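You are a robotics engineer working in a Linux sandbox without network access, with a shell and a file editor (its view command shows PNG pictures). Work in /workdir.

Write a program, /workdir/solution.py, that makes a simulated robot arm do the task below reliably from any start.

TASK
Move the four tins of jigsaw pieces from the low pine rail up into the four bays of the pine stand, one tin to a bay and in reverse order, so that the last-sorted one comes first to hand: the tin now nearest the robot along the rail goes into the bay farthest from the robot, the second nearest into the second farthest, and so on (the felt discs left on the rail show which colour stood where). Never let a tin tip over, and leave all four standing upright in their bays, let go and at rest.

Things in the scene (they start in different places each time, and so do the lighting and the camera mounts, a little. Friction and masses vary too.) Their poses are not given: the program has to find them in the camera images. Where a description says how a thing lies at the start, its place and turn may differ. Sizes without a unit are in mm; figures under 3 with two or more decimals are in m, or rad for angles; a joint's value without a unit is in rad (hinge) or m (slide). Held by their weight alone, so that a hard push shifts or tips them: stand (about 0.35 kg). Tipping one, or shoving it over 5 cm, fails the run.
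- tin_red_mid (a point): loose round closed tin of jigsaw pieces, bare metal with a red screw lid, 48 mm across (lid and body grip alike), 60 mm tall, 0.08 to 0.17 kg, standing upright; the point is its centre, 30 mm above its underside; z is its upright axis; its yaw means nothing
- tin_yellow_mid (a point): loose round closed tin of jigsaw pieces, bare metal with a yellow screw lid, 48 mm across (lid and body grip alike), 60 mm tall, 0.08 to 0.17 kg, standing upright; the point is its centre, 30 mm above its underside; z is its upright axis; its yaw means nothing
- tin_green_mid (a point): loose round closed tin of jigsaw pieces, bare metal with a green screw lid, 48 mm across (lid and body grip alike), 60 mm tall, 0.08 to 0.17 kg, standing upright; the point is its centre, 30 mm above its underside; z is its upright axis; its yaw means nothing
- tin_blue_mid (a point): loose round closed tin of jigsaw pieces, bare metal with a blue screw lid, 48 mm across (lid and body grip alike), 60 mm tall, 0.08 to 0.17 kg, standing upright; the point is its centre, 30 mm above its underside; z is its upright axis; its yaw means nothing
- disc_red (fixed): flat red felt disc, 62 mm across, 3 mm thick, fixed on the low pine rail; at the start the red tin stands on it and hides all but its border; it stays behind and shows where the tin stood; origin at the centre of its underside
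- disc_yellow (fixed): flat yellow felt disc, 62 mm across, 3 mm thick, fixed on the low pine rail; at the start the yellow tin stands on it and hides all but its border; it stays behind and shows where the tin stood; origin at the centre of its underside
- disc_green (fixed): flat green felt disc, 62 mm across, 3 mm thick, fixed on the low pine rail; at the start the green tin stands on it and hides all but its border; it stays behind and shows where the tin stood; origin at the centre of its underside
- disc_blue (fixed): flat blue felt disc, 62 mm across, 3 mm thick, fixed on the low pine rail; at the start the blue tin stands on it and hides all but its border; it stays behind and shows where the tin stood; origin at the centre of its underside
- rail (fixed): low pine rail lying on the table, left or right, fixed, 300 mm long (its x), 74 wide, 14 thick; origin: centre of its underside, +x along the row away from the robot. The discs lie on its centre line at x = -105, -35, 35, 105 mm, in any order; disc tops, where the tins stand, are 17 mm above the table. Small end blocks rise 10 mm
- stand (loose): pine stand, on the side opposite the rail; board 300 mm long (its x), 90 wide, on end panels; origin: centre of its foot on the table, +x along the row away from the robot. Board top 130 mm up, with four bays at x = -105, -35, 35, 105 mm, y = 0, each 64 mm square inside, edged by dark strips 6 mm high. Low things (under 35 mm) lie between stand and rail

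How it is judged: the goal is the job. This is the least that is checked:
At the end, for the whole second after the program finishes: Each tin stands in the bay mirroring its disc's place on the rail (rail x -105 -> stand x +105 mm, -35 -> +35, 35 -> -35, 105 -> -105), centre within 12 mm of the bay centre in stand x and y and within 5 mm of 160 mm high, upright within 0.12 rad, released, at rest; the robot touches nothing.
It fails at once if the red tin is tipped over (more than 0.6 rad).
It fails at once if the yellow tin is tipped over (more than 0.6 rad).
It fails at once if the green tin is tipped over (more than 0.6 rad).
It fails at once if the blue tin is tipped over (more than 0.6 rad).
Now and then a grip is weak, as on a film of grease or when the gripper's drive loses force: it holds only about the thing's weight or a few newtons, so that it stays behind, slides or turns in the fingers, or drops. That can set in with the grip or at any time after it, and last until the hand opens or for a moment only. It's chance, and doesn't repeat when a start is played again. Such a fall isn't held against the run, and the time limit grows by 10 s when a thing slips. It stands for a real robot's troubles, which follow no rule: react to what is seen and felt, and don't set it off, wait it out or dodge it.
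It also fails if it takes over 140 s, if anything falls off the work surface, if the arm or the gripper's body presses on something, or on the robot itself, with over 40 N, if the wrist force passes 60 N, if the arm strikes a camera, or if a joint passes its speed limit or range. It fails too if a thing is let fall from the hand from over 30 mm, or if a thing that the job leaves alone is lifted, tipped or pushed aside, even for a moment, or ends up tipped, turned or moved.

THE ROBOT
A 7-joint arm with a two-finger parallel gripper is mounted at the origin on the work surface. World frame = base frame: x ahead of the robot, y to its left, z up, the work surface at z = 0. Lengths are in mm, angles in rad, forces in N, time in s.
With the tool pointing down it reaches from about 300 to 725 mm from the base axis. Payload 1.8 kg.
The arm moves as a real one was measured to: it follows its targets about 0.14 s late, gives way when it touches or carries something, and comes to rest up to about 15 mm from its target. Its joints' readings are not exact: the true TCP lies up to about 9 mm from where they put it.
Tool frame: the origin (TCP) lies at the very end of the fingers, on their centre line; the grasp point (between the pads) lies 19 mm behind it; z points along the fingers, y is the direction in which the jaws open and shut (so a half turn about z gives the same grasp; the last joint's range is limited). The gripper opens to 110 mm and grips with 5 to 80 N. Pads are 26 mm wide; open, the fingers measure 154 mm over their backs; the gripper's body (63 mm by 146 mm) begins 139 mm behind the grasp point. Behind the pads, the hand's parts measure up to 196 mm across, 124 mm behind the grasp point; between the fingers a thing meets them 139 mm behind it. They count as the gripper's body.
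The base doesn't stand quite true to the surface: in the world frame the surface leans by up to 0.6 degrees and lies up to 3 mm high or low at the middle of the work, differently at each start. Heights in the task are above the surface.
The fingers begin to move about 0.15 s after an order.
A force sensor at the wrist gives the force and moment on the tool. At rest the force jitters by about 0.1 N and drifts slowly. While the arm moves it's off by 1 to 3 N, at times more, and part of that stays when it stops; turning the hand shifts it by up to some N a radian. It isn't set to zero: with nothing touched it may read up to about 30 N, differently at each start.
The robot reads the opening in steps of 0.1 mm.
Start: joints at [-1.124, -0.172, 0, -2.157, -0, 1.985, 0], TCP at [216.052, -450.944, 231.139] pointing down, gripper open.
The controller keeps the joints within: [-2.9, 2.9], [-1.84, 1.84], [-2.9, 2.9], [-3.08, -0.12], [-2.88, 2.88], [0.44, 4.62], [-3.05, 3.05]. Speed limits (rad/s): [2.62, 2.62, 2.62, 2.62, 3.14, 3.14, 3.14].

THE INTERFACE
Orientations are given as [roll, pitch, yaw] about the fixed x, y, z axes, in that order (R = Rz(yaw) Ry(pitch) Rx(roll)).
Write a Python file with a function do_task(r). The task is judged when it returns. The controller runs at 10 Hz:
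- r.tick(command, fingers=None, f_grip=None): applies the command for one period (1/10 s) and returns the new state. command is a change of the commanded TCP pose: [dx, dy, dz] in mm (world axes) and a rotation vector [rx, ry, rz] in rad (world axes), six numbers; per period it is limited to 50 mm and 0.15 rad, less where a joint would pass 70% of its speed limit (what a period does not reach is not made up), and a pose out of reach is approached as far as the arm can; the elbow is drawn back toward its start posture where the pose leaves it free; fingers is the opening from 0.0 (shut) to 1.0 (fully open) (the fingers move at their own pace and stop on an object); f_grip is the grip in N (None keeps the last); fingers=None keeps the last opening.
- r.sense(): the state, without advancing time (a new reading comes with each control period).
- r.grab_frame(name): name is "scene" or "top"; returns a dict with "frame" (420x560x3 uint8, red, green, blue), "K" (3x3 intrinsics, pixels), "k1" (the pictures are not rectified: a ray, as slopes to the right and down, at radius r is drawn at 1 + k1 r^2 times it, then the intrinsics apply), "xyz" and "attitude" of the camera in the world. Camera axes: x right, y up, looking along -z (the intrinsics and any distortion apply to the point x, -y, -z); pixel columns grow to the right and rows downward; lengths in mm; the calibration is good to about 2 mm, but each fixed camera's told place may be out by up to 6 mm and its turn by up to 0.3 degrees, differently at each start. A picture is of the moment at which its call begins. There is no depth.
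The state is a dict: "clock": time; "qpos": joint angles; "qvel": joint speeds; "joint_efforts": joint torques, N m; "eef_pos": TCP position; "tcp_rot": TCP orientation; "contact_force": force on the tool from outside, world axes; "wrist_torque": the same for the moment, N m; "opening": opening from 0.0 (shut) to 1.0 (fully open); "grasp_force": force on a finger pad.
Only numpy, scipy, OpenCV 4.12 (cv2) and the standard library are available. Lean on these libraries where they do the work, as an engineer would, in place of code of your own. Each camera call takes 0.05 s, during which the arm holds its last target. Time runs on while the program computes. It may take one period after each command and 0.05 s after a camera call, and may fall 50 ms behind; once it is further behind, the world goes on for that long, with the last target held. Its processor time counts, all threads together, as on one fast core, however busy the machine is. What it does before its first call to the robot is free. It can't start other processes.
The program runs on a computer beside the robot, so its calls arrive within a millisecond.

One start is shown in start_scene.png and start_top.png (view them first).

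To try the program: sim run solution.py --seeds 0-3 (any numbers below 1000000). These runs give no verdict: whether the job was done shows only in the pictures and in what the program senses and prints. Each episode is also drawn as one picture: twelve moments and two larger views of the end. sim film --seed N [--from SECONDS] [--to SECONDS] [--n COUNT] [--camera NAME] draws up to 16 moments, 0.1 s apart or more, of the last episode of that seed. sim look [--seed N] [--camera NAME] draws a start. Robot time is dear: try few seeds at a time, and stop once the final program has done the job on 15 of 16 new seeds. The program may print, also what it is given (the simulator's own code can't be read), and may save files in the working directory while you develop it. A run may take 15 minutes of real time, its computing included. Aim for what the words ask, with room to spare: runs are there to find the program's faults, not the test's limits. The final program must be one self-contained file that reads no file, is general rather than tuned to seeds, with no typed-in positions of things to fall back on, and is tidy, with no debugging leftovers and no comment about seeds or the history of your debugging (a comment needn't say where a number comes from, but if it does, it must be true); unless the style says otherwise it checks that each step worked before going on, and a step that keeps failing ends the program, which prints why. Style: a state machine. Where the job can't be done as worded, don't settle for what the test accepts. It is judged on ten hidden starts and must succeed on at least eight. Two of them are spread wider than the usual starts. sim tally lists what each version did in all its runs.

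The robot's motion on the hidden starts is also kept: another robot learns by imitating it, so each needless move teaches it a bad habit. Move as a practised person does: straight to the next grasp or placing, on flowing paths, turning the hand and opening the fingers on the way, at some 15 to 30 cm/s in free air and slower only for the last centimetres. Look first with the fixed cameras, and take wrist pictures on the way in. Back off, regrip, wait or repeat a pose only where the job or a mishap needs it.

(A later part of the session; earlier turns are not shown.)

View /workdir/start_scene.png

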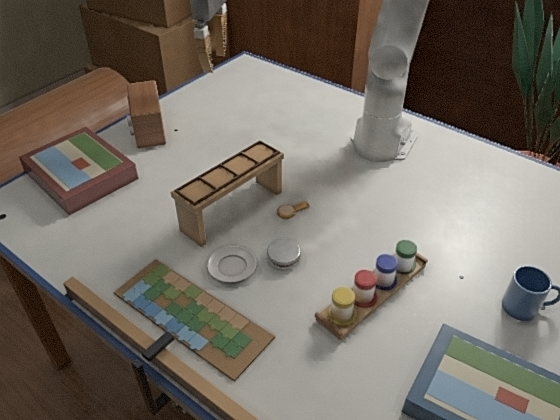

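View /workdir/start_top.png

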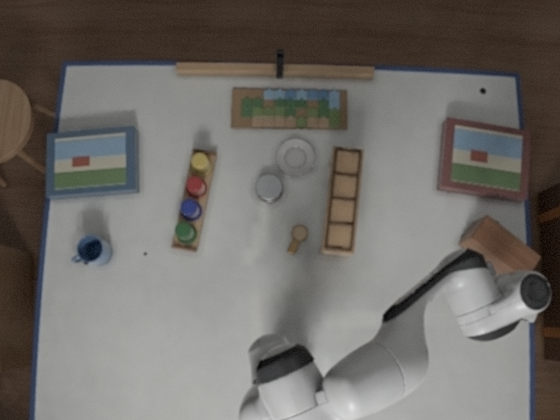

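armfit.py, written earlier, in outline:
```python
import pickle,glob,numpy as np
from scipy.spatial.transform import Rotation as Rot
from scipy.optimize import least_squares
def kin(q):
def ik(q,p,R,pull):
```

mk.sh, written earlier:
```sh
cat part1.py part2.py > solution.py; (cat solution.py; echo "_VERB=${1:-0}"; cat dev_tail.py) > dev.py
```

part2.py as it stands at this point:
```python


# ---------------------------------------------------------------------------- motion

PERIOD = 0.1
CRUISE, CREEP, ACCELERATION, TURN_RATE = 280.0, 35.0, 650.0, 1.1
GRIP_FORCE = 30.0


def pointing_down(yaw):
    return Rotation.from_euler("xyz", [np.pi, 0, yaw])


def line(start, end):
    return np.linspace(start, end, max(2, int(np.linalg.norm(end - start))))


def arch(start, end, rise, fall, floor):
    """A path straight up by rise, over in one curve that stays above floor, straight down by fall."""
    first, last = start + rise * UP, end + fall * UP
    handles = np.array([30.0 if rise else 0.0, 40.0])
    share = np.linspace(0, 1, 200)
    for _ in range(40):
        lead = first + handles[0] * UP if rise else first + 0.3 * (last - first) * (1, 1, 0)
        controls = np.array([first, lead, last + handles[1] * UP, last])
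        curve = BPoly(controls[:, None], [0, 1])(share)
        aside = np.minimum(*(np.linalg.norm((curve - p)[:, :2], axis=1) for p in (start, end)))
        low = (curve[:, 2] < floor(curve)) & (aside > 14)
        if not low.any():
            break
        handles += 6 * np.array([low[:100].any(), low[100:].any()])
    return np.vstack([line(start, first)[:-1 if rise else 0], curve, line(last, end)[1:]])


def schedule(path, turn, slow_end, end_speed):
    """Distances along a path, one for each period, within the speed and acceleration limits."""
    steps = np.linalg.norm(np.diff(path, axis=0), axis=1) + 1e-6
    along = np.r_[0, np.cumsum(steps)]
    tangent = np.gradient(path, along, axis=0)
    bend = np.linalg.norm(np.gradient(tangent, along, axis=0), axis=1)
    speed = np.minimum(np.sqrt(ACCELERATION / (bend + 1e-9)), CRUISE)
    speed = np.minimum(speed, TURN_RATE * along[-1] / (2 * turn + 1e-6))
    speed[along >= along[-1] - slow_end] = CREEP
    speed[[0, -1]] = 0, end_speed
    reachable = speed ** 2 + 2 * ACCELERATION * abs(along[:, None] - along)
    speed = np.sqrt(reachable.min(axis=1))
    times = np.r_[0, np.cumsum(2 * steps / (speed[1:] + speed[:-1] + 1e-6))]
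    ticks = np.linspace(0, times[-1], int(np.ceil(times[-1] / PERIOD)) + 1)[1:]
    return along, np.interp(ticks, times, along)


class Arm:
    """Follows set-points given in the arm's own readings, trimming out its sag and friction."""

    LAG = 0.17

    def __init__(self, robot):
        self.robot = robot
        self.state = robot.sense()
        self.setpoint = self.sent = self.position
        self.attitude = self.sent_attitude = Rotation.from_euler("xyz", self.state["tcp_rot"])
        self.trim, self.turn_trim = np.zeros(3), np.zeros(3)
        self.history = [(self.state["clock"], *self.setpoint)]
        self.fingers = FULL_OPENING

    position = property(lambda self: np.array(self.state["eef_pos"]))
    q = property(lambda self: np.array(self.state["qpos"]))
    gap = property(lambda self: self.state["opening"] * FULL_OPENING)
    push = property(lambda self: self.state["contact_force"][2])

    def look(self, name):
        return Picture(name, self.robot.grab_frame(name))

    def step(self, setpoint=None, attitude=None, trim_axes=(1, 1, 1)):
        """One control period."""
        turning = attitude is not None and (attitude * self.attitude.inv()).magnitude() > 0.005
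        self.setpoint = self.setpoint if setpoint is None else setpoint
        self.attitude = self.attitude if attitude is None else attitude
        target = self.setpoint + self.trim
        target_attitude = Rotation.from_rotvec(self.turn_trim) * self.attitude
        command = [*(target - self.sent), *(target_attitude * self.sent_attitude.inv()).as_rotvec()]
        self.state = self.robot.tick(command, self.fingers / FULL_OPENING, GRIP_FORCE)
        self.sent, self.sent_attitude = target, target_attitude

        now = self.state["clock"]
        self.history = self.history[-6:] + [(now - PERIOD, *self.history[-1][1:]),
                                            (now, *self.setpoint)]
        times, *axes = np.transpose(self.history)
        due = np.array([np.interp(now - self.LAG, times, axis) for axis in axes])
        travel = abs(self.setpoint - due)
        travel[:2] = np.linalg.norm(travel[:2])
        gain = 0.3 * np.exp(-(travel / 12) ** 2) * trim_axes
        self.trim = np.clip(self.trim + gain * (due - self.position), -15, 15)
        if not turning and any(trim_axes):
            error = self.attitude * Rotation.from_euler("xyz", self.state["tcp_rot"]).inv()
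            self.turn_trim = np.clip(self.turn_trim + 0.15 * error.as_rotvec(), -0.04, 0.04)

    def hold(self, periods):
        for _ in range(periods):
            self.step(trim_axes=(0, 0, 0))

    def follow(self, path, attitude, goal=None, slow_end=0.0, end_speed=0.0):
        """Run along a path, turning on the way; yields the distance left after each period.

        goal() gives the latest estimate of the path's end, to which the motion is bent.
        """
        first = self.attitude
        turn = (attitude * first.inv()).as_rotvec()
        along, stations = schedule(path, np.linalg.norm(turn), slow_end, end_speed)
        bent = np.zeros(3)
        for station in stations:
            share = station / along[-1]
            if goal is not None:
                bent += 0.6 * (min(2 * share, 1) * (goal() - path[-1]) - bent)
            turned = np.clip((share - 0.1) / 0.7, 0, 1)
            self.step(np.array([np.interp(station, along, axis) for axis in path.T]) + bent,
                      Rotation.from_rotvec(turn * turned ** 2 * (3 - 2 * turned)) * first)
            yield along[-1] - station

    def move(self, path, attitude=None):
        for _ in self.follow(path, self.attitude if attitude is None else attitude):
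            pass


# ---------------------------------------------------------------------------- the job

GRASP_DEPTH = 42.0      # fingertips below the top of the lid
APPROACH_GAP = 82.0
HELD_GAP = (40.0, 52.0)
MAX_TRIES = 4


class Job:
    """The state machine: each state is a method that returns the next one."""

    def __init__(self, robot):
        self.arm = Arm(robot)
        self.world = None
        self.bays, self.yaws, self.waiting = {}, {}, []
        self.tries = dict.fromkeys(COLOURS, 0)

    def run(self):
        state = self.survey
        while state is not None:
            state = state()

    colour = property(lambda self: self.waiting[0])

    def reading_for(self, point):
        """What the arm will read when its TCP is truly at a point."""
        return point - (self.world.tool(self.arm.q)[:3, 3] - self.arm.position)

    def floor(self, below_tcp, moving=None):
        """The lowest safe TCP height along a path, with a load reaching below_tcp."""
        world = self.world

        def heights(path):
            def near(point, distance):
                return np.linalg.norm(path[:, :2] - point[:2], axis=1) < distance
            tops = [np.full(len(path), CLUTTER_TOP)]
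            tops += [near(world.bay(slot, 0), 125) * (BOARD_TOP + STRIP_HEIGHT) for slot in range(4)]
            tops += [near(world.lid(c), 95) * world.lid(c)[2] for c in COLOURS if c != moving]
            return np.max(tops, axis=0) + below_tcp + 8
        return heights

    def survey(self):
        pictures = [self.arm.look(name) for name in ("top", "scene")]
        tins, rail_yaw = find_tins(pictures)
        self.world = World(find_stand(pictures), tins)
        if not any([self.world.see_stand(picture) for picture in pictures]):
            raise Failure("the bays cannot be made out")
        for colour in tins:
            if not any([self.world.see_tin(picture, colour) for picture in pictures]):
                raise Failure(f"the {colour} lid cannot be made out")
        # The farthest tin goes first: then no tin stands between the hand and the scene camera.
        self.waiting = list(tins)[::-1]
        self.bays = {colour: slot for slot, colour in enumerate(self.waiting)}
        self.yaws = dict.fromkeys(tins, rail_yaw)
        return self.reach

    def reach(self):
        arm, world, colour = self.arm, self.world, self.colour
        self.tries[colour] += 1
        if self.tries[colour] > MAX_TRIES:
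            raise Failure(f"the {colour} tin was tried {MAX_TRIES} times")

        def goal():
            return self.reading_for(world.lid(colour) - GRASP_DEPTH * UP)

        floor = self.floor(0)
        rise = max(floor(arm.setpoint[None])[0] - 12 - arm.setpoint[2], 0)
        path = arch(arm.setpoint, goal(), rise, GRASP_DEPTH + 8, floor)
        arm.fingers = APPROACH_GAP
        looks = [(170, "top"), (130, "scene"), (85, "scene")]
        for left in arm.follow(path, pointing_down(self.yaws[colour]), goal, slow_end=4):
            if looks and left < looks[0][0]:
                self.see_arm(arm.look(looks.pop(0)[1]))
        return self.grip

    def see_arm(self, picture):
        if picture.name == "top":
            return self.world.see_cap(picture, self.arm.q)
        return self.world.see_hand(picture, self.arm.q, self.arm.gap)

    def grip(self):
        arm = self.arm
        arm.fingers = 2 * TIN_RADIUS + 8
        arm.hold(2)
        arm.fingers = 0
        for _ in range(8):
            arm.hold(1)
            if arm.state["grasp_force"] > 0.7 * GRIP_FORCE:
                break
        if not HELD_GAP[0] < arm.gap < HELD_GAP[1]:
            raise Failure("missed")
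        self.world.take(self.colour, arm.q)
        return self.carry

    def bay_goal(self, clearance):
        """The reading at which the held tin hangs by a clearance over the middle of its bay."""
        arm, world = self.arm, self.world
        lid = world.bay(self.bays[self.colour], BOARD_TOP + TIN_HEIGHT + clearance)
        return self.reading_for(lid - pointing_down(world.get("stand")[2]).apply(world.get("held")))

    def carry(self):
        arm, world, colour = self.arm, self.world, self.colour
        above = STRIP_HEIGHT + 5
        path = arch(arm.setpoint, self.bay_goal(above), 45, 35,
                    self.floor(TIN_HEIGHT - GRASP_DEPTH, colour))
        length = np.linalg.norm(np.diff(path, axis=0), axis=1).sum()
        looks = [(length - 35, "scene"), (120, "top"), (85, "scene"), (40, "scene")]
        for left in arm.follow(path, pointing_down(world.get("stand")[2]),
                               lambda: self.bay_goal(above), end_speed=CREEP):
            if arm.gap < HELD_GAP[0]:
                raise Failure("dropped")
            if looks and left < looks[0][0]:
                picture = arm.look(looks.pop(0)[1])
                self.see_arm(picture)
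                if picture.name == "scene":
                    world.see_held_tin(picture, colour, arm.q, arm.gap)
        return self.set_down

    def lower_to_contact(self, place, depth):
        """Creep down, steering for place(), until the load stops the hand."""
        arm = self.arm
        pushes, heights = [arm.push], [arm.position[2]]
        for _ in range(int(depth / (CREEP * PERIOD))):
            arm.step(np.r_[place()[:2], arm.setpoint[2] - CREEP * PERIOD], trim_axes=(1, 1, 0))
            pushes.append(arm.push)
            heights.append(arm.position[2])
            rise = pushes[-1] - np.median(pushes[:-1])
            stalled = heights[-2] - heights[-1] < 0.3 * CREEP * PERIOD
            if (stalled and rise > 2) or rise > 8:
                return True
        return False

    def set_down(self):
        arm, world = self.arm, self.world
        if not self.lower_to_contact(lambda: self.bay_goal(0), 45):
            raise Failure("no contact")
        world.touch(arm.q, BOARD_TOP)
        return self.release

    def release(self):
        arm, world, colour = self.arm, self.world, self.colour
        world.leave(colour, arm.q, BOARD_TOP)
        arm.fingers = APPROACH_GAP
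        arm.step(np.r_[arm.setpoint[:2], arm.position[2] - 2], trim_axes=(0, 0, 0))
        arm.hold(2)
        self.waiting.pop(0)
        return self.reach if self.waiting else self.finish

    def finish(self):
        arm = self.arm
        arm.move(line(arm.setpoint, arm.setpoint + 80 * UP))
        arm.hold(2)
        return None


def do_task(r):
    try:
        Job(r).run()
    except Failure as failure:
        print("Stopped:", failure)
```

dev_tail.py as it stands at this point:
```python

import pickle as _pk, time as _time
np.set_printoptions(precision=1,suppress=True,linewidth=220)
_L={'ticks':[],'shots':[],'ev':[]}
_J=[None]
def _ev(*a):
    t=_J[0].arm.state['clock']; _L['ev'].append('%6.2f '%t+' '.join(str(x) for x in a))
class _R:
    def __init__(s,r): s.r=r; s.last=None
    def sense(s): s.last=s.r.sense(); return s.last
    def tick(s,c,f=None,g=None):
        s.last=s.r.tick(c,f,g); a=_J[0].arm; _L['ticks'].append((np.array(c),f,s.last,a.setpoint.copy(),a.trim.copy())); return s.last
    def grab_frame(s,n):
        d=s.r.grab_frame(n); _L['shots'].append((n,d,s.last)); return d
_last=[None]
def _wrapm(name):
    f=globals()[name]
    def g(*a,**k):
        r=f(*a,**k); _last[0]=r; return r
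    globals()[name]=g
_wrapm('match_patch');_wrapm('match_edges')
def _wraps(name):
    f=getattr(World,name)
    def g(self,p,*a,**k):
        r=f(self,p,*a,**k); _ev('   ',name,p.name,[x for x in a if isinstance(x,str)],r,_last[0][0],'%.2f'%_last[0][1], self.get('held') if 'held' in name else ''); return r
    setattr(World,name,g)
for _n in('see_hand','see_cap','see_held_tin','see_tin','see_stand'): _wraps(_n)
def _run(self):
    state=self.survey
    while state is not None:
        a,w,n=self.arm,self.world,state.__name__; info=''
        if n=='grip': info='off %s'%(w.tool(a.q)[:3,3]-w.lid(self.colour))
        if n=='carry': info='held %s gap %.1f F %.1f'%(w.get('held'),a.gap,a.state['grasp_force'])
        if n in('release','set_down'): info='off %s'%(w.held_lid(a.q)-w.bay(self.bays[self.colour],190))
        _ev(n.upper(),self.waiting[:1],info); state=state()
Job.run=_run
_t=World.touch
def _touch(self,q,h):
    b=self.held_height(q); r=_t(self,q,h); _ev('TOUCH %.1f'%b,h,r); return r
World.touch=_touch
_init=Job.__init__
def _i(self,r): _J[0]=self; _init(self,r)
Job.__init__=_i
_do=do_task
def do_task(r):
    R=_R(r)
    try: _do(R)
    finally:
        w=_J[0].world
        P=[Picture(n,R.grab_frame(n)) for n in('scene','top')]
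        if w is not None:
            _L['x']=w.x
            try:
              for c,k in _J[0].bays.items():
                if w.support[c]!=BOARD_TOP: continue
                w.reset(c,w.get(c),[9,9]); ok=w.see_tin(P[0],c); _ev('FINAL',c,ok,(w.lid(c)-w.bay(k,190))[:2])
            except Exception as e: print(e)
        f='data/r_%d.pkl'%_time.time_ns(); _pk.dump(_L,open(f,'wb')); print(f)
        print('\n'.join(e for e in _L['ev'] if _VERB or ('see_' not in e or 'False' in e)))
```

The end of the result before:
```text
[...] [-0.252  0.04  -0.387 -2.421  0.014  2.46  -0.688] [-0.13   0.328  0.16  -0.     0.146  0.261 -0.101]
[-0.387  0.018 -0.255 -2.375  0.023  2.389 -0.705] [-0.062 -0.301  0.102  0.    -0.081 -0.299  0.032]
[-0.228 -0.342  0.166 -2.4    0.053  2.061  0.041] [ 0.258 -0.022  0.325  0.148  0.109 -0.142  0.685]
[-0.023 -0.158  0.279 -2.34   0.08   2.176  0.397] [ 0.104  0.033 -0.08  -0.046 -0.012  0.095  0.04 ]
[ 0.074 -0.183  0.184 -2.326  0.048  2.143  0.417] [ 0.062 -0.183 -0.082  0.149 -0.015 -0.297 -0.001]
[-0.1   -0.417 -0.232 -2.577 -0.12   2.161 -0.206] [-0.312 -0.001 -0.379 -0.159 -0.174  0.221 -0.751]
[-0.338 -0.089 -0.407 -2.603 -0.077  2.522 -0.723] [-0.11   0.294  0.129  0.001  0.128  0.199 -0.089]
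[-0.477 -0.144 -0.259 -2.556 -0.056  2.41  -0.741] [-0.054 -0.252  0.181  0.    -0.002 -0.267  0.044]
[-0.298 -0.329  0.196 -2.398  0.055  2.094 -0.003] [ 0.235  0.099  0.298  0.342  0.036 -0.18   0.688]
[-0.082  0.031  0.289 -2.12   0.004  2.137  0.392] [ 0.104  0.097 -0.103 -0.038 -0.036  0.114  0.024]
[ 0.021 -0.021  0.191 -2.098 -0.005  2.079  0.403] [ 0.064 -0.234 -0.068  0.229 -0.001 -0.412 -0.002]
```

```bash
cd /workdir; cat > armfit2.py <<'E'
from armfit import *
import sys
RS=runs()
def cmds(T,pull):
    q=Q0.copy();p,R,*_=kin(T[0][1]['qpos']);out=[];s0=T[0][1]
    for c,s in T:
        p=p+c[:3]/1e3;R=Rot.from_rotvec(c[3:]).as_matrix()@R
        J=kin(q)[2];q=q+pull*(np.eye(7)-np.linalg.pinv(J)@J)@(Q0-q)
        q=ik(q,p,R,0);out.append(q)
    return np.array(out)
def nerr(pull):
    T=RS[0];qc=cmds(T,pull);t=np.array([s['clock'] for c,s in T]);q=np.array([s['qpos'] for c,s in T])
    return np.std(np.array([np.interp(t-.18,t,x) for x in qc.T]).T-q)
from scipy.optimize import minimize_scalar
o=minimize_scalar(nerr,bounds=(0.01,.3),method='bounded',options=dict(xatol=1e-3));print(o.x,o.fun);PULL=o.x
DT=.0125
data=[]
for T in RS:
    qc=cmds(T,PULL);t=np.array([s['clock'] for c,s in T]);q=np.array([s['qpos'] for c,s in T])
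    K=[kin(x) for x in q];fz=np.array([s['contact_force'][2] for c,s in T]);gf=np.array([s['grasp_force'] for c,s in T])
    data.append((t,qc,q,K,fz,gf))
# params: Kq7 Dq7 f7 arm7 Kx2 Dx2 delay, ramp
P0=np.r_[[40,30,50,25,35,25,10],[4,6,5,5,3,2,1],[.8,.8,.8,.8,.4,.3,.2],[.2,.2,.2,.2,.1,.1,.1],750,15,37,2,.02,.05]
def stepq(P,q,v,u,Jf,M,ext,dt):
    K=np.einsum('bi,ij->bij',P[:,:7],np.eye(7))+P[:,28,None,None]*(Jf[:3].T@Jf[:3])+P[:,29,None,None]*(Jf[3:].T@Jf[3:])
    D=np.einsum('bi,ij->bij',P[:,7:14],np.eye(7))+P[:,30,None,None]*(Jf[:3].T@Jf[:3])+P[:,31,None,None]*(Jf[3:].T@Jf[3:])
    MM=M+np.einsum('bi,ij->bij',P[:,21:28],np.eye(7))
    b=(MM@v[...,None]+dt*K@(u-q)[...,None])+dt*ext[:,None]
    A=MM+dt*D;w=v
    for k in range(3):
        w=np.linalg.solve(A+dt*np.einsum('bi,ij->bij',P[:,14:21]/np.sqrt(w*w+.003**2),np.eye(7)),b)[...,0]
    return q+dt*w,w
def simul(P,d):
    t,qc,qm,K,fz,gf=d;B=len(P);q=np.tile(Q0,(B,1));v=q*0;res=[];now=t[0]-.1
    qc0=np.vstack([Q0,Q0,qc]);t0=np.r_[-9,-8,t-.1]
    for i in range(len(t)):
        n=int(round((t[i]-now)/DT));dt=(t[i]-now)/n
        _,_,J,Jf,M=K[i];ext=J[2]*(-1.2*(gf[i]>1))
        for k in range(n):
            now+=dt;u=qc0[i].copy()
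            for j in(i+1,i+2): u=u+np.clip((now-P[:,32]-t0[j])/P[:,33],0,1)[:,None]*(qc0[j]-qc0[j-1])
            q,v=stepq(P,q,v,u,Jf,M,ext,dt)
        res.append((q-qm[i])@J.T*[1e3,1e3,1e3,200,200,200])
    return np.stack(res,1)
def F(X):
    P=P0*np.exp(X);return np.hstack([simul(P,d).reshape(len(X),-1) for d in data[:4]]+[X*3])
def jac(x):
    r=F(np.vstack([x,x+np.eye(len(x))*1e-2]));return (r[1:]-r[0]).T/1e-2
if __name__=='__main__':
    o=least_squares(lambda x:F(x[None])[0],P0*0,jac,loss='soft_l1',max_nfev=14,verbose=1)
    P=P0*np.exp(o.x);print(P[:28].reshape(4,7),P[28:])
    for d in data: r=simul(P[None],d)[0];print(r.std(0),np.median(abs(r),0))
    pickle.dump((P,PULL),open('data/arm.pkl','wb'))
E
time OMP_NUM_THREADS=1 python3 armfit2.py
```

```text
0.07757892203811262 0.24278081467691198
The maximum number of function evaluations is exceeded.
Function evaluations 14, initial cost 2.1407e+04, final cost 1.0663e+04, first-order optimality 1.37e+03.
[[14.91  89.519  3.491 73.417 14.7   28.133  5.191]
 [ 3.988 27.147  0.699 14.605  3.547  6.749  1.071]
 [ 1.297  1.339  0.207  1.724  0.271  0.071  0.251]
 [ 0.192  0.062  0.568  4.664  0.114  0.74   0.093]] [356.407  18.558  57.054   3.594   0.01    0.019]
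[ 2.688  2.953 10.888  2.19   3.383  1.013] [1.931 1.942 9.374 1.443 3.807 0.83 ]
[4.114 3.58  9.026 2.434 3.565 1.037] [2.648 2.215 5.415 1.731 2.356 0.657]

real	0m18.853s
user	0m18.726s
sys	0m0.071s
```

```bash
cd /workdir; cat > t.py <<'E'
from armfit import *
T=runs()[0]
t=np.array([s['clock'] for c,s in T]);q=np.array([s['qpos'] for c,s in T])
X=[];Y=[]
for i in range(1,len(T)-1):
    p,R,J,_,_=kin(q[i]);n=np.linalg.svd(J)[2][-1];n*=np.sign(n[2])
    X.append(np.r_[n*(Q0-q[i])]);Y.append(n@(q[i+1]-q[i-1])/2)
    if i%10==0:print(p*1e3-T[i][1]['eef_pos'],n,Y[-1].round(4),X[-1].sum().round(3),q[i,2].round(3))
X=np.array(X);Y=np.array(Y);w=np.linalg.lstsq(X,Y,rcond=None)[0];print(w,np.std(Y),np.std(Y-X@w))
E
python3 t.py
```

```text
[-0. -0.  0.] [-0.713 -0.01   0.694  0.     0.08  -0.    -0.06 ] -0.0063 0.025 0.14
[-0. -0. -0.] [-0.672  0.032  0.7    0.002 -0.197 -0.006  0.135] -0.0061 0.179 0.212
[-0. -0.  0.] [-0.631  0.032  0.659  0.004 -0.338 -0.015  0.226] -0.0068 0.295 0.139
[-0. -0. -0.] [-0.693  0.011  0.71   0.001 -0.102 -0.002  0.072] -0.0084 0.335 0.129
[-0. -0.  0.] [-0.665 -0.091  0.608  0.01   0.322 -0.045 -0.272] -0.0169 0.348 0.299
[ 0. -0. -0.] [-0.603 -0.135  0.572  0.021  0.41  -0.088 -0.339] -0.0202 0.493 0.379
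[ 0. -0.  0.] [-0.604 -0.086  0.6    0.015  0.402 -0.06  -0.321] -0.0169 0.683 0.27
[ 0. -0.  0.] [-0.642  0.002  0.588 -0.     0.372  0.001 -0.321] -0.0021 0.945 -0.006
[-0. -0.  0.] [-0.695  0.049  0.684 -0.003  0.173  0.011 -0.13 ] 0.0204 0.958 -0.377
[-0. -0.  0.] [-0.673 -0.05   0.674 -0.004 -0.246  0.013  0.172] 0.0168 0.952 -0.314
[-0. -0.  0.] [-0.688 -0.026  0.698 -0.002 -0.158  0.007  0.111] 0.011 0.793 -0.229
[ 0. -0. -0.] [-0.694 -0.015  0.653  0.001  0.235 -0.004 -0.19 ] -0.0024 0.555 0.069
[-0. -0.  0.] [-0.666 -0.083  0.621  0.008  0.312 -0.035 -0.255] -0.0079 0.623 0.297
[ 0. -0. -0.] [-0.665 -0.051  0.651  0.007  0.284 -0.026 -0.222] -0.0126 0.732 0.229
[ 0. -0.  0.] [-0.675 -0.009  0.624  0.001  0.302 -0.004 -0.252] -0.0109 0.911 0.032
[-0. -0.  0.] [-0.666  0.074  0.658 -0.006  0.272  0.024 -0.208] 0.0151 0.86 -0.367
[-0. -0.  0.] [-0.704 -0.023  0.698 -0.001 -0.107  0.002  0.077] 0.0181 0.906 -0.357
[-0. -0. -0.] [-0.707 -0.003  0.707 -0.    -0.019  0.     0.014] 0.0122 0.712 -0.255
[ 0. -0. -0.] [-0.692 -0.021  0.653  0.001  0.239 -0.006 -0.193] -0.0032 0.494 0.098
[ 0. -0. -0.] [-0.704 -0.048  0.671  0.003  0.18  -0.012 -0.141] -0.0071 0.584 0.303
[ 0. -0. -0.] [-0.703 -0.025  0.689  0.002  0.137 -0.006 -0.104] -0.0116 0.691 0.23
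[ 0. -0.  0.] [-0.702 -0.017  0.661  0.001  0.205 -0.004 -0.164] -0.0192 0.838 0.091
[-0. -0.  0.] [-0.645  0.08   0.632 -0.01   0.33   0.039 -0.259] 0.017 0.777 -0.307
[-0. -0. -0.] [-0.693  0.026  0.706 -0.002  0.116  0.005 -0.084] 0.0196 0.774 -0.407
[-0. -0. -0.] [-0.696  0.019  0.705 -0.001  0.11   0.004 -0.08 ] 0.0157 0.604 -0.283
[-0. -0. -0.] [-0.677 -0.014  0.655  0.001  0.263 -0.004 -0.207] -0.0015 0.392 0.063
[ 0. -0.  0.] [-0.714 -0.026  0.691  0.001  0.089 -0.004 -0.067] -0.0132 0.493 0.321
[ 0. -0.  0.] [-0.704  0.007  0.709  0.    -0.033 -0.     0.024] -0.0126 0.572 0.253
[ 0. -0. -0.] [-0.713 -0.007  0.699 -0.     0.046  0.    -0.034] -0.0087 0.716 0.178
[-0.     0.194  0.071 -0.635 -0.141  0.103 -0.028] 0.01350213778961769 0.0037622561761724684
```

```bash
cd /workdir; sed -i 's/@(Q0-q)$/@((Q0-q)*[0,0,1,0,0,0,0])/' armfit2.py; sed -i 's/max_nfev=14/max_nfev=30/' armfit2.py; time OMP_NUM_THREADS=1 python3 armfit2.py
```

```text
0.08787265688653656 0.02259277844708029
The maximum number of function evaluations is exceeded.
Function evaluations 30, initial cost 1.4350e+04, final cost 2.3144e+03, first-order optimality 1.63e-01.
[[147.149  22.043  48.606  19.176  28.558   9.377  10.227]
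 [ 25.057   5.535   7.052   4.856   3.173   1.604   1.457]
 [  1.896   0.849   0.376   0.608   0.758   0.066   0.406]
 [  0.16    0.072   0.056   0.194   0.062   0.037   0.105]] [206.88   13.705  25.021   2.368   0.018   0.044]
[0.935 0.957 1.707 0.434 0.6   0.328] [1.565 0.613 2.427 0.334 0.656 0.374]
[1.1   0.897 2.193 0.528 0.503 0.218] [1.798 0.82  2.876 0.31  0.675 0.337]

real	0m37.690s
user	0m37.304s
sys	0m0.059s
```

```bash
cd /workdir; python3 - <<'E'
s=open('part2.py').read()
a=s.index('        now = self.state["clock"]'); b=s.index('        if not turning')
s=s[:a]+'''        # The trim is the gap between where the arm was sent a lag ago and where it is now.
        now = self.state["clock"]
        self.history = self.history[-8:] + [(now - PERIOD, *self.history[-1][1:]), (now, *target)]
        times, *axes = np.transpose(self.history)
        due = np.array([np.interp(now - self.LAG, times, axis) for axis in axes])
        travel = abs(target - due)
        travel[:2] = np.linalg.norm(travel[:2])
        gain = self.GAIN * np.exp(-(travel / self.W) ** 2) * trim_axes
        self.trim = np.clip(self.trim + gain * (due - self.position - self.trim), -15, 15)
'''+s[b:]
s=s.replace("    LAG = 0.17\n","    LAG = 0.2\n    GAIN = 0.5\n    W = 12\n    TG = 0.15\n").replace("0.15 * error","self.TG * error")
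open('part2.py','w').write(s)
E
cat > tune.py <<'E'
import os;os.environ['OMP_NUM_THREADS']='1'
from armfit import *
import re,itertools,multiprocessing as mp
src=open('armfit2.py').read();exec(src[src.index('def stepq'):src.index('def simul')])
P,PULL=pickle.load(open('data/arm.pkl','rb'))
exec(open('part1.py').read()+open('part2.py').read())
class Fake:
    def __init__(s): s.q=Q0[None].copy();s.v=s.q*0;s.qc=Q0.copy();s.old=Q0.copy();s.p,s.R,*_=kin(Q0);s.t=0;s.load=0
    def sense(s):
        p,R,*_=kin(s.q[0]);return dict(clock=s.t,eef_pos=p*1e3,tcp_rot=Rot.from_matrix(R).as_euler('xyz'),qpos=s.q[0],opening=.5,contact_force=np.zeros(3))
    def adv(s,n,ramp):
        _,_,J,Jf,M=kin(s.q[0])
        for k in range(n):
            u=s.old+(s.qc-s.old)*(np.clip(((k+1)*.0125-P[32])/P[33],0,1) if ramp else 1)
            s.q,s.v=stepq(P[None],s.q,s.v,u,Jf,M,J[2]*(-s.load-1.5),.0125);s.t+=.0125
    def tick(s,c,f,g):
        c=np.array(c);s.p=s.p+c[:3]/1e3;s.R=Rot.from_rotvec(c[3:]).as_matrix()@s.R;s.old=s.qc;J=kin(s.qc)[2]
        s.qc=ik(s.qc+PULL*(np.eye(7)-np.linalg.pinv(J)@J)[:,2]*(-s.qc[2]),s.p,s.R,0);s.adv(8,1);return s.sense()
def trial(cfg):
    Arm.LAG,Arm.GAIN,Arm.W,Arm.TG,slow=cfg;G=[];Pl=[];T=0
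    for rail,st in(((535,143,-.25),(561,-255,-.25)),((420,-290,0.05),(425,130,-.19)),((430,235,-.25),(440,-160,.13))):
        f=Fake();a=Arm(f)
        for k in range(4):
            g=np.r_[rail[:2],36]+SLOTS[3-k]*heading(rail[2]);b=np.r_[st[:2],148]+SLOTS[k]*heading(st[2])
            fl=lambda p:np.full(len(p),60.)
            looks=[170,130,85]
            for left in a.follow(arch(a.setpoint,g,40 if k else 0,50,fl),pointing_down(rail[2]),slow_end=slow):
                if looks and left<looks[0]: looks.pop(0);f.adv(4,0)
            a.hold(4);G.append(a.position-g);f.load=1.2
            looks=[120,85,40]
            for left in a.follow(arch(a.setpoint,b+11*UP,45,35,fl),pointing_down(st[2]),end_speed=CREEP):
                if looks and left<looks[0]: looks.pop(0);f.adv(4,0)
            E=[]
            while a.position[2]>148.5:
                a.step(np.r_[b[:2],a.setpoint[2]-3.5],trim_axes=(1,1,0))
                if a.position[2]<157:E.append(abs(a.position-b)[:2])
            Pl.append(np.max(E,0));a.step(np.r_[b[:2],147]);a.hold(2);f.load=0
        T+=f.t/3
    G=abs(np.array(G));Pl=np.array(Pl)
    return '%s grasp %s %s place %s %s T %.1f'%(cfg,G.mean(0),G.max(0),Pl.mean(0),Pl.max(0),T)
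if __name__=='__main__':
    np.set_printoptions(precision=1)
    with mp.Pool(4) as p:
        for r in p.imap(trial,list(itertools.product((.17,.21,.25),(.4,.7,1.),(12,40),(0,.15),(6,)))): print(r)
E
time python3 tune.py
```

```text
(0.17, 0.4, 12, 0, 6) grasp [1.3 1.1 1.8] [3.  2.8 2.6] place [2.8 2.1] [4.3 4. ] T 29.7
(0.17, 0.4, 12, 0.15, 6) grasp [1.3 1.  1.9] [2.6 2.2 2.8] place [2.8 2.3] [4.3 3.8] T 29.7
(0.17, 0.4, 40, 0, 6) grasp [2.1 1.6 2.1] [3.3 3.9 4.5] place [3.4 2.2] [5.1 3.4] T 29.6
(0.17, 0.4, 40, 0.15, 6) grasp [2.2 1.6 2.1] [4.2 3.7 4.8] place [3.4 2.4] [5.2 3.9] T 29.6
(0.17, 0.7, 12, 0, 6) grasp [1.8 1.  2.2] [3.7 2.9 2.8] place [2.9 2. ] [4.3 3.8] T 29.7
(0.17, 0.7, 12, 0.15, 6) grasp [1.9 1.3 2.2] [3.4 2.4 2.9] place [3.  2.1] [4.4 3.8] T 29.7
(0.17, 0.7, 40, 0, 6) grasp [2.7 1.5 1.8] [4.1 3.4 5.2] place [2.9 1.9] [4.5 3.7] T 29.5
(0.17, 0.7, 40, 0.15, 6) grasp [2.7 1.7 1.7] [4.9 3.1 5.3] place [2.9 1.7] [4.8 3.3] T 29.5
(0.17, 1.0, 12, 0, 6) grasp [1.9 1.1 2.3] [3.5 2.7 3.3] place [2.9 1.8] [4.1 3.4] T 29.6
(0.17, 1.0, 12, 0.15, 6) grasp [1.9 1.3 2.4] [3.5 2.6 3.7] place [3.  1.9] [4.4 3.6] T 29.6
(0.17, 1.0, 40, 0, 6) grasp [2.5 1.2 1.9] [3.9 2.7 4.9] place [2.5 1.7] [4.6 3.6] T 29.4
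(0.17, 1.0, 40, 0.15, 6) grasp [2.6 1.4 1.7] [4.7 2.9 4.9] place [2.5 1.6] [4.5 3.4] T 29.4
(0.21, 0.4, 12, 0, 6) grasp [0.8 1.1 1.1] [2.2 2.6 3. ] place [2.4 2.1] [3.8 4.2] T 29.7
(0.21, 0.4, 12, 0.15, 6) grasp [0.8 0.8 1.1] [2.3 2.1 2.8] place [2.4 2.4] [3.7 4.6] T 29.7
(0.21, 0.4, 40, 0, 6) grasp [0.9 1.7 1.4] [2.1 4.2 3. ] place [2.3 2.8] [3.3 5.7] T 30.0
(0.21, 0.4, 40, 0.15, 6) grasp [1.1 1.3 1.5] [1.9 3.6 3. ] place [2.5 2.8] [3.8 4.3] T 30.1
(0.21, 0.7, 12, 0, 6) grasp [1.4 0.9 0.9] [3.2 2.4 1.7] place [2.3 1.7] [3.7 2.9] T 29.8
(0.21, 0.7, 12, 0.15, 6) grasp [1.5 1.1 0.8] [2.8 1.7 1.4] place [2.4 1.9] [3.7 3.3] T 29.8
(0.21, 0.7, 40, 0, 6) grasp [1.4 1.2 1.3] [2.8 3.2 2.7] place [2.3 2.1] [3.3 3.8] T 30.2
(0.21, 0.7, 40, 0.15, 6) grasp [1.5 1.1 1.5] [2.4 3.  3. ] place [2.4 1.8] [3.9 3.6] T 30.2
(0.21, 1.0, 12, 0, 6) grasp [1.1 1.1 0.5] [2.7 2.5 1.5] place [2.1 1.6] [3.2 2.9] T 29.9
(0.21, 1.0, 12, 0.15, 6) grasp [1.2 1.2 0.5] [2.5 2.1 1.4] place [2.4 1.8] [3.7 3.4] T 29.8
(0.21, 1.0, 40, 0, 6) grasp [1.6 1.2 1.1] [2.8 2.9 2.6] place [2.2 1.7] [3.4 3.6] T 30.1
(0.21, 1.0, 40, 0.15, 6) grasp [1.6 1.2 1.2] [2.7 2.5 2.9] place [2.3 1.6] [3.9 3.5] T 30.1
(0.25, 0.4, 12, 0, 6) grasp [0.4 1.1 3. ] [1.2 2.7 5.7] place [2. 2.] [3.5 3.8] T 29.7
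(0.25, 0.4, 12, 0.15, 6) grasp [0.5 0.7 2.8] [2.2 2.2 5.5] place [2.1 2.4] [3.3 5.1] T 29.7
(0.25, 0.4, 40, 0, 6) grasp [0.7 2.8 5.2] [1.5 5.1 7. ] place [1.8 3.4] [2.6 7. ] T 30.2
(0.25, 0.4, 40, 0.15, 6) grasp [0.7 2.4 5.2] [1.5 4.5 6.8] place [2.1 3.2] [3.2 5.7] T 30.3
(0.25, 0.7, 12, 0, 6) grasp [1.2 0.9 3.5] [2.8 2.7 5.4] place [1.9 1.6] [3.4 2.8] T 29.8
(0.25, 0.7, 12, 0.15, 6) grasp [1.2 0.7 3.5] [2.4 2.1 5.1] place [2.1 1.7] [3.3 2.8] T 29.8
(0.25, 0.7, 40, 0, 6) grasp [1.1 2.3 4.9] [1.8 4.4 6.3] place [1.6 2.4] [2.7 5.3] T 30.5
(0.25, 0.7, 40, 0.15, 6) grasp [1.1 1.7 4.9] [1.8 3.9 6.3] place [2.  2.2] [3.4 3. ] T 30.6
(0.25, 1.0, 12, 0, 6) grasp [1.9 0.9 3.7] [4.  3.2 4.5] place [2.  1.5] [2.9 2.6] T 30.0
(0.25, 1.0, 12, 0.15, 6) grasp [2.1 1.  3.7] [3.7 2.5 4.4] place [2.1 1.7] [3.  2.7] T 30.0
(0.25, 1.0, 40, 0, 6) grasp [1.1 1.8 4.3] [1.7 3.8 5.5] place [1.7 1.9] [2.7 4.3] T 30.6
(0.25, 1.0, 40, 0.15, 6) grasp [1.  1.4 4.3] [1.6 3.5 5.7] place [1.9 1.8] [3.4 3.2] T 30.6

real	0m27.414s
user	1m44.745s
sys	0m0.089s
```

```bash
cd /workdir; python3 - <<'E'
s=open('part2.py').read()
s=s.replace("    speed[along >= along[-1] - slow_end] = CREEP\n","    speed = np.minimum(speed, CREEP + slow_end * (along[-1] - along))\n")
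open('part2.py','w').write(s)
s=open('tune.py').read()
s=s.replace("end_speed=CREEP)","end_speed=CREEP,slow_end=slow)").replace("(.17,.21,.25),(.4,.7,1.),(12,40),(0,.15),(6,)","(.21,),(.5,.8),(8,15),(0,.08),(1.5,2.5,4)")
open('tune.py','w').write(s)
E
python3 tune.py
```

```text
(0.21, 0.5, 8, 0, 1.5) grasp [1.1 1.1 3.1] [2.1 2.5 5. ] place [1.8 1. ] [3.2 2.6] T 33.0
(0.21, 0.5, 8, 0, 2.5) grasp [0.9 1.  2.6] [2.1 2.4 4.9] place [1.9 1.3] [3.  2.8] T 31.0
(0.21, 0.5, 8, 0, 4) grasp [0.8 1.  1.9] [2.  2.4 4.2] place [2.1 1.7] [3.3 3.2] T 30.1
(0.21, 0.5, 8, 0.08, 1.5) grasp [0.9 0.9 3. ] [2.  2.3 4.9] place [1.9 1.2] [3.4 2.7] T 32.9
(0.21, 0.5, 8, 0.08, 2.5) grasp [0.9 0.9 2.6] [1.9 2.  4.9] place [2.  1.4] [3.3 2.8] T 31.0
(0.21, 0.5, 8, 0.08, 4) grasp [0.8 0.7 1.8] [1.7 2.  4.1] place [2.2 1.7] [3.5 3.1] T 30.1
(0.21, 0.5, 15, 0, 1.5) grasp [1.1 1.1 2.9] [2.1 2.7 3.7] place [1.9 1. ] [3.2 2.6] T 33.0
(0.21, 0.5, 15, 0, 2.5) grasp [1.  1.  2.7] [2.2 2.5 3.7] place [1.9 1.1] [3.  2.8] T 31.1
(0.21, 0.5, 15, 0, 4) grasp [0.9 0.9 1.5] [2.2 2.4 2.4] place [2.  1.5] [3.1 2.8] T 30.3
(0.21, 0.5, 15, 0.08, 1.5) grasp [1.  1.  2.9] [2.1 2.5 3.9] place [2.  1.2] [3.4 2.8] T 32.9
(0.21, 0.5, 15, 0.08, 2.5) grasp [1.  0.9 2.6] [2.  2.1 3.6] place [2.  1.3] [3.2 2.8] T 31.0
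(0.21, 0.5, 15, 0.08, 4) grasp [0.9 0.8 1.4] [2.  2.  2.3] place [2.1 1.6] [3.3 3. ] T 30.3
(0.21, 0.8, 8, 0, 1.5) grasp [1.5 1.1 3. ] [2.6 2.3 4.7] place [1.7 0.9] [3.  2.6] T 33.0
(0.21, 0.8, 8, 0, 2.5) grasp [1.1 1.  2.4] [2.5 2.2 4.8] place [1.7 1. ] [2.9 2.7] T 31.1
(0.21, 0.8, 8, 0, 4) grasp [1.3 1.  1.6] [3.  2.5 4. ] place [2.  1.5] [3.  2.9] T 30.3
(0.21, 0.8, 8, 0.08, 1.5) grasp [1.3 1.  2.9] [2.6 2.  4.6] place [1.8 1.2] [3.3 2.8] T 33.0
(0.21, 0.8, 8, 0.08, 2.5) grasp [1.1 1.  2.3] [2.3 1.8 4.8] place [1.8 1.2] [3.2 2.8] T 31.1
(0.21, 0.8, 8, 0.08, 4) grasp [1.3 0.9 1.6] [2.7 2.  4. ] place [2.  1.4] [3.3 3.1] T 30.2
(0.21, 0.8, 15, 0, 1.5) grasp [1.4 1.2 2.9] [2.5 2.5 3.8] place [1.8 1. ] [3.1 2.5] T 33.1
(0.21, 0.8, 15, 0, 2.5) grasp [1.3 1.  2.6] [2.4 2.3 4. ] place [1.9 1.1] [2.9 2.7] T 31.2
(0.21, 0.8, 15, 0, 4) grasp [1.  0.9 1.3] [2.4 2.3 2.6] place [2.  1.3] [2.9 2.9] T 30.3
(0.21, 0.8, 15, 0.08, 1.5) grasp [1.3 1.1 2.9] [2.8 2.2 4. ] place [1.9 1.2] [3.3 2.7] T 33.0
(0.21, 0.8, 15, 0.08, 2.5) grasp [1.2 0.9 2.6] [2.3 2.  4. ] place [2.  1.3] [3.1 2.8] T 31.2
(0.21, 0.8, 15, 0.08, 4) grasp [1.  1.  1.3] [2.2 1.8 2.5] place [2.1 1.4] [3.2 3. ] T 30.3
```

```bash
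cd /workdir; python3 - <<'E'
s=open('part2.py').read()
s=s.replace("CREEP + slow_end * (along[-1] - along))","CREEP + BRAKING * (along[-1] - along))")
s=s.replace("turn, slow_end, end_speed)","turn, end_speed)").replace("slow_end=0.0, ","").replace("(turn), slow_end,","(turn),").replace(", slow_end=4","")
s=s.replace("GRIP_FORCE = 30.0","BRAKING = 3.0           # speed allowed per millimetre left to go\nGRIP_FORCE = 30.0")
s=s.replace("    LAG = 0.2\n    GAIN = 0.5\n    W = 12\n    TG = 0.15\n","    LAG = 0.21\n").replace("self.GAIN","0.7").replace("self.W)","12)")
a=s.index("        if not turning"); b=s.index("\n    def hold")
s=s[:a]+s[b:]
s=s.replace("        turning = attitude is not None and (attitude * self.attitude.inv()).magnitude() > 0.005\n","")
s=s.replace("        target_attitude = Rotation.from_rotvec(self.turn_trim) * self.attitude\n","").replace("target_attitude","self.attitude").replace("self.trim, self.turn_trim = np.zeros(3), np.zeros(3)","self.trim = np.zeros(3)")
open('part2.py','w').write(s)
s=open('dev_tail.py').read()
s=s.replace("a.trim.copy())); return s.last","""a.trim.copy()))
        w=f==0 and s.last['opening']<.43 and s.last['grasp_force']<22 and _L['ticks'][-2][2]['opening']<.43
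        if w!=getattr(s,'w',False): _ev('WEAK',w,'%.1f'%s.last['grasp_force'],s.last['eef_pos'])
        s.w=w; return s.last""")
s=s.replace("if n in('release','set_down')","if n in('release',)").replace("if _VERB or ('see_' not in e or 'False' in e)","if _VERB or (('see_' not in e or 'False' in e) and 'SET_DOWN' not in e and 'REACH' not in e)")
open('dev_tail.py','w').write(s)
E
sh mk.sh; sim run dev.py --seeds 4-11
```

```text
seed 4: ran (35.21 s, 0.21 s of it while the program computed)
  peaks (forces smoothed over 0.04 s; joint_speed as a share of its limit): {'wrist_N': 6.74, 'joint_speed': 0.37}
  printed:
    data/r_1799213719892692940.pkl
      0.00 SURVEY [] 
      4.06 GRIP ['red'] off [ -1.9  -2.4 -35.5]
      4.56 CARRY ['red'] held [ -3.5   0.  -38.8] gap 45.4 F 30.0
      8.36 TOUCH 132.8 130.0 True
      8.36 RELEASE ['red'] off [ 0.6 -1.3  0.5]
     11.81 GRIP ['yellow'] off [ -1.7  -1.9 -34.4]
     12.31 CARRY ['yellow'] held [ -2.3   0.  -37.8] gap 45.4 F 30.0
     16.01 TOUCH 130.6 130.0 True
     16.01 RELEASE ['yellow'] off [ 2.5 -0.2  0.2]
     19.46 GRIP ['green'] off [ -0.4  -1.4 -31.9]
     19.96 CARRY ['green'] held [ -0.7   0.  -37.7] gap 45.4 F 30.0
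     23.96 TOUCH 129.5 130.0 True
     23.96 RELEASE ['green'] off [ 4.6 -0.5 -0.2]
     27.61 GRIP ['blue'] off [ -1.4  -0.4 -29.7]
     28.11 CARRY ['blue'] held [  0.3   0.  -37. ] gap 45.4 F 30.0
     32.41 TOUCH 129.2 130.0 True
     32.41 RELEASE ['blue'] off [ 5.1  0.1 -0.2]
     32.71 FINISH [] 
     33.81 FINAL red True [ 2.3 -0.2]
     33.81 FINAL yellow True [ 3.2 -0.1]
     33.81 FINAL green True [7.1 1.6]
     33.81 FINAL blue True [6.5 2.1]
seed 5: ran (34.8 s, 0.2 s of it while the program computed)
  peaks (forces smoothed over 0.04 s; joint_speed as a share of its limit): {'wrist_N': 7.08, 'joint_speed': 0.25}
  printed:
    data/r_1799213725517565233.pkl
      0.00 SURVEY [] 
      3.05 GRIP ['red'] off [ -2.4  -0.9 -35.4]
      3.55 CARRY ['red'] held [ -0.9   0.  -37.6] gap 45.4 F 30.0
      3.55 WEAK True 16.5 [ 575.7 -359.2   39.5]
      3.75 WEAK False 32.7 [ 577.8 -360.7   42. ]
      3.95     see_hand scene [] False [-0.4 -2.9] 0.80 
      7.65 TOUCH 132.8 130.0 True
      7.65 RELEASE ['red'] off [ 0.6 -0.3  0.5]
     11.30 GRIP ['yellow'] off [ -1.2   2.2 -35. ]
     11.80 CARRY ['yellow'] held [ -3.3   0.  -38.1] gap 44.9 F 30.0
     15.90 TOUCH 130.1 130.0 True
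     15.90 RELEASE ['yellow'] off [1.5 0.8 0. ]
     19.45 GRIP ['blue'] off [ -1.1   2.1 -33.7]
     19.95 CARRY ['blue'] held [ -1.9   0.  -37.9] gap 44.9 F 30.0
     20.25 WEAK True 19.1 [ 442.5 -339.6   46.6]
     23.95 TOUCH 127.2 130.0 True
     23.95 RELEASE ['blue'] off [ 2.8 -0.3 -0.9]
     23.95 WEAK False 18.5 [558.3 109.5 153.3]
     27.50 GRIP ['green'] off [  1.    0.4 -31. ]
     28.00 CARRY ['green'] held [ -1.1   0.  -37.7] gap 44.9 F 30.0
     32.00 TOUCH 131.2 130.0 True
     32.00 RELEASE ['green'] off [ 3.4 -1.   0.4]
     32.30 FINISH [] 
     33.40 FINAL red True [ 1.3 -1.1]
     33.40 FINAL yellow True [2.4 0.6]
     33.40     see_tin scene ['blue'] False [2.6 1.1] 0.65 
     33.40 FINAL blue False [ 2.6 -0.2]
     33.40 FINAL green True [ 3.9 -2.6]
seed 6: ran (34.71 s, 0.21 s of it while the program computed)
  peaks (forces smoothed over 0.04 s; joint_speed as a share of its limit): {'wrist_N': 5.99, 'joint_speed': 0.37}
  printed:
    data/r_1799213725170276575.pkl
      0.00 SURVEY [] 
      4.26 GRIP ['green'] off [ -1.2  -3.7 -35.9]
      4.76 CARRY ['green'] held [ -3.2   0.  -38.8] gap 45.5 F 29.9
      8.56 TOUCH 130.5 130.0 True
      8.56 RELEASE ['green'] off [1.5 0.1 0.1]
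     11.91 GRIP ['blue'] off [ -1.3  -2.5 -35. ]
     12.41 CARRY ['blue'] held [ -2.7   0.  -37.9] gap 45.4 F 30.0
     16.21 TOUCH 128.4 130.0 True
     16.21 RELEASE ['blue'] off [ 2.4  1.1 -0.6]
     19.56 GRIP ['yellow'] off [ -0.1  -1.8 -31.7]
     20.06 CARRY ['yellow'] held [ -0.9   0.  -37.4] gap 44.9 F 30.0
     23.86 TOUCH 132.2 130.0 True
     23.86 RELEASE ['yellow'] off [ 3.9 -0.6  0.7]
     27.41 GRIP ['red'] off [ -0.9  -1.  -29.6]
     27.91 CARRY ['red'] held [  0.1   0.  -36.8] gap 44.9 F 30.0
     30.76 WEAK True 12.8 [ 681.3 -241.5  206.7]
     30.91 WEAK False 30.0 [ 682.1 -241.9  196. ]
     31.91 TOUCH 134.2 130.0 True
     31.91 RELEASE ['red'] off [ 2.3 -0.4  1.2]
     32.21 FINISH [] 
     33.31 FINAL green True [ 3.8 -2.6]
     33.31 FINAL blue True [ 2.9 -2.4]
     33.31 FINAL yellow True [ 4.6 -2.4]
     33.31 FINAL red True [ 5.9 -1.9]
seed 7: ran (34.01 s, 0.21 s of it while the program computed)
  peaks (forces smoothed over 0.04 s; joint_speed as a share of its limit): {'wrist_N': 6.75, 'joint_speed': 0.29}
  printed:
    data/r_1799213718835138894.pkl
      0.00 SURVEY [] 
      3.16 GRIP ['green'] off [ -3.4  -2.3 -35.4]
      3.66 CARRY ['green'] held [ -1.7   0.  -37.7] gap 45.4 F 30.0
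      7.66 TOUCH 129.9 130.0 True
      7.66 RELEASE ['green'] off [ 1.   1.6 -0. ]
     11.11 GRIP ['red'] off [ -1.4   2.1 -34.6]
     11.61 CARRY ['red'] held [ -2.6   0.  -37.5] gap 45.5 F 30.0
     15.41 TOUCH 130.9 130.0 True
     15.41 RELEASE ['red'] off [ 1.  -0.6  0.3]
     18.76 GRIP ['blue'] off [ -1.3   2.4 -33. ]
     19.26 CARRY ['blue'] held [ -1.9   0.  -37.1] gap 45.5 F 30.0
     23.16 TOUCH 130.6 130.0 True
     23.16 RELEASE ['blue'] off [ 3.2 -0.3  0.2]
     26.61 GRIP ['yellow'] off [ -0.6   1.9 -30.7]
     27.11 CARRY ['yellow'] held [  0.1   0.  -37.3] gap 45.5 F 30.0
     31.21 TOUCH 130.4 130.0 True
     31.21 RELEASE ['yellow'] off [ 4.5 -0.3  0.1]
     31.51 FINISH [] 
     32.61     see_tin scene ['green'] False [0. 0.] 0.00 
     32.61 FINAL green False [1.  1.4]
     32.61     see_tin scene ['red'] False [0. 0.] 0.00 
     32.61 FINAL red False [ 0.9 -0.5]
     32.61 FINAL blue True [ 3.9 -3.1]
     32.61 FINAL yellow True [ 5.4 -0.4]
seed 8: ran (36.68 s, 0.17 s of it while the program computed)
  peaks (forces smoothed over 0.04 s; joint_speed as a share of its limit): {'wrist_N': 6.37, 'joint_speed': 0.28}
  printed:
    data/r_1799213766999198943.pkl
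      0.00 SURVEY [] 
      4.62 GRIP ['blue'] off [ -0.3  -3.6 -36.2]
      5.12 CARRY ['blue'] held [ -3.8   0.  -39.3] gap 45.5 F 29.9
      9.22 TOUCH 130.6 130.0 True
      9.22 RELEASE ['blue'] off [ 1.1 -1.8  0.1]
     12.88 GRIP ['green'] off [ -0.8  -2.4 -35.2]
     13.38 CARRY ['green'] held [ -2.9   0.  -38.1] gap 45.4 F 30.0
     17.48 TOUCH 130.1 130.0 True
     17.48 RELEASE ['green'] off [ 1.8 -0.6  0.1]
     21.02 GRIP ['yellow'] off [ -0.4  -1.6 -34. ]
     21.52 CARRY ['yellow'] held [ -1.2   0.  -38.6] gap 45.4 F 30.0
     25.52 TOUCH 130.5 130.0 True
     25.52 RELEASE ['yellow'] off [2.5 0.2 0.2]
     29.18 GRIP ['red'] off [  0.3  -1.3 -32.5]
     29.68 CARRY ['red'] held [  0.    0.  -38.6] gap 45.4 F 30.0
     33.88 TOUCH 130.6 130.0 True
     33.88 RELEASE ['red'] off [4.4 0.4 0.2]
     34.17 FINISH [] 
     35.27 FINAL blue True [ 2.9 -4.3]
     35.27 FINAL green True [ 1.5 -3. ]
     35.27 FINAL yellow True [-1.4  5.9]
     35.27 FINAL red True [ 5.1 -0.2]
seed 9: ran (33.9 s, 0.2 s of it while the program computed)
  peaks (forces smoothed over 0.04 s; joint_speed as a share of its limit): {'wrist_N': 6.83, 'joint_speed': 0.31}
  printed:
    data/r_1799213765092515559.pkl
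      0.00 SURVEY [] 
      3.55 GRIP ['yellow'] off [ -2.1  -1.  -35. ]
      4.05 CARRY ['yellow'] held [ -1.3   0.  -37.9] gap 45.5 F 29.9
      7.85 TOUCH 129.8 130.0 True
      7.85 RELEASE ['yellow'] off [ 1.9  1.2 -0. ]
     11.10 GRIP ['blue'] off [ -1.9   1.7 -34.6]
     11.60 CARRY ['blue'] held [ -1.9   0.  -38. ] gap 45.4 F 30.0
     15.30 TOUCH 129.3 130.0 True
     15.30 RELEASE ['blue'] off [ 1.7  0.1 -0.2]
     18.55 GRIP ['green'] off [ -0.8   1.5 -31. ]
     19.05 CARRY ['green'] held [ -0.2   0.  -37.3] gap 45.4 F 30.0
     22.95 TOUCH 129.1 130.0 True
     22.95 RELEASE ['green'] off [ 3.6  0.5 -0.3]
     26.40 GRIP ['red'] off [ -1.6  -0.2 -29.2]
     26.90 CARRY ['red'] held [  0.4   0.  -36.8] gap 45.4 F 30.0
     29.75     see_hand scene [] False [0.  1.1] 0.00 
     31.10 TOUCH 129.2 130.0 True
     31.10 RELEASE ['red'] off [ 4.8  0.3 -0.2]
     31.40 FINISH [] 
     32.50 FINAL yellow True [ 2.  -4.2]
     32.50 FINAL blue True [ 3.5 -1.6]
     32.50 FINAL green True [2.1 0.6]
     32.50 FINAL red True [4.5 0.4]
seed 10: ran (35.39 s, 0.19 s of it while the program computed)
  peaks (forces smoothed over 0.04 s; joint_speed as a share of its limit): {'wrist_N': 7.34, 'joint_speed': 0.29}
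  printed:
    data/r_1799213765683601202.pkl
      0.00 SURVEY [] 
      4.04 GRIP ['green'] off [ -1.7  -1.4 -36.1]
      4.54 CARRY ['green'] held [ -4.    0.  -38.9] gap 45.5 F 30.0
      8.44 TOUCH 131.2 130.0 True
      8.44 RELEASE ['green'] off [-0.3 -1.1  0.2]
     12.09 GRIP ['red'] off [ -1.5  -1.8 -34.6]
     12.59 CARRY ['red'] held [ -2.4   0.  -38.1] gap 45.4 F 30.0
     16.49 TOUCH 130.2 130.0 True
     16.49 RELEASE ['red'] off [ 1.4 -0.1  0.1]
     19.94 GRIP ['yellow'] off [  0.8  -0.9 -31.6]
     20.44 CARRY ['yellow'] held [ -1.1   0.  -38.1] gap 45.4 F 30.0
     24.34 TOUCH 130.0 130.0 True
     24.34 RELEASE ['yellow'] off [ 3.8 -0.7 -0. ]
     27.89 GRIP ['blue'] off [ -1.2  -0.4 -30.4]
     28.39 CARRY ['blue'] held [  0.2   0.  -37.3] gap 45.4 F 30.0
     32.59 TOUCH 125.1 130.0 True
     32.59 RELEASE ['blue'] off [ 5.6  1.6 -1.5]
     32.89 FINISH [] 
     33.99 FINAL green True [-0.6 -2. ]
     33.99 FINAL red True [1.5 0.1]
     33.99     see_tin scene ['yellow'] False [3.9 0.5] 0.60 
     33.99 FINAL yellow False [ 4.3 -0. ]
     33.99 FINAL blue True [ 3.7 -0.7]
seed 11: ran (34.7 s, 0.2 s of it while the program computed)
  peaks (forces smoothed over 0.04 s; joint_speed as a share of its limit): {'wrist_N': 6.79, 'joint_speed': 0.26}
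  printed:
    data/r_1799213770798299021.pkl
      0.00 SURVEY [] 
      4.35 GRIP ['yellow'] off [ -0.9  -2.2 -36.6]
      4.85 CARRY ['yellow'] held [ -4.8   0.  -39.5] gap 45.5 F 30.0
      8.65 TOUCH 129.6 130.0 True
      8.65 RELEASE ['yellow'] off [ 1.7 -1.7 -0.1]
     12.00 GRIP ['green'] off [ -1.6  -1.7 -34.8]
     12.50 CARRY ['green'] held [ -2.6   0.  -38.1] gap 45.4 F 30.0
     16.10 TOUCH 130.3 130.0 True
     16.10 RELEASE ['green'] off [ 0.5 -1.3  0.1]
     19.45 GRIP ['red'] off [ -0.6  -1.4 -33.7]
     19.95 CARRY ['red'] held [ -0.9   0.  -38.5] gap 45.4 F 30.0
     23.75 TOUCH 131.5 130.0 True
     23.75 RELEASE ['red'] off [ 1.2 -0.1  0.5]
     27.30 GRIP ['blue'] off [  0.1  -1.2 -32.3]
     27.80 CARRY ['blue'] held [  0.    0.  -38.4] gap 45.4 F 30.0
     31.90 TOUCH 130.4 130.0 True
     31.90 RELEASE ['blue'] off [3.6 0.3 0.1]
     32.20 FINISH [] 
     33.30 FINAL yellow True [ 3.1 -2.8]
     33.30 FINAL green True [ 0.3 -2.5]
     33.30 FINAL red True [ 2.3 -0. ]
     33.30 FINAL blue True [ 6.9 -1.6]
seed 4 drawn, picture: /workdir/pics/film_20_4.png
seed 5 drawn, picture: /workdir/pics/film_20_5.png
seed 6 drawn, picture: /workdir/pics/film_20_6.png
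seed 7 drawn, picture: /workdir/pics/film_20_7.png
seed 8 drawn, picture: /workdir/pics/film_20_8.png
seed 9 drawn, picture: /workdir/pics/film_20_9.png
seed 10 drawn, picture: /workdir/pics/film_20_10.png
seed 11 drawn, picture: /workdir/pics/film_20_11.png
8 run
```

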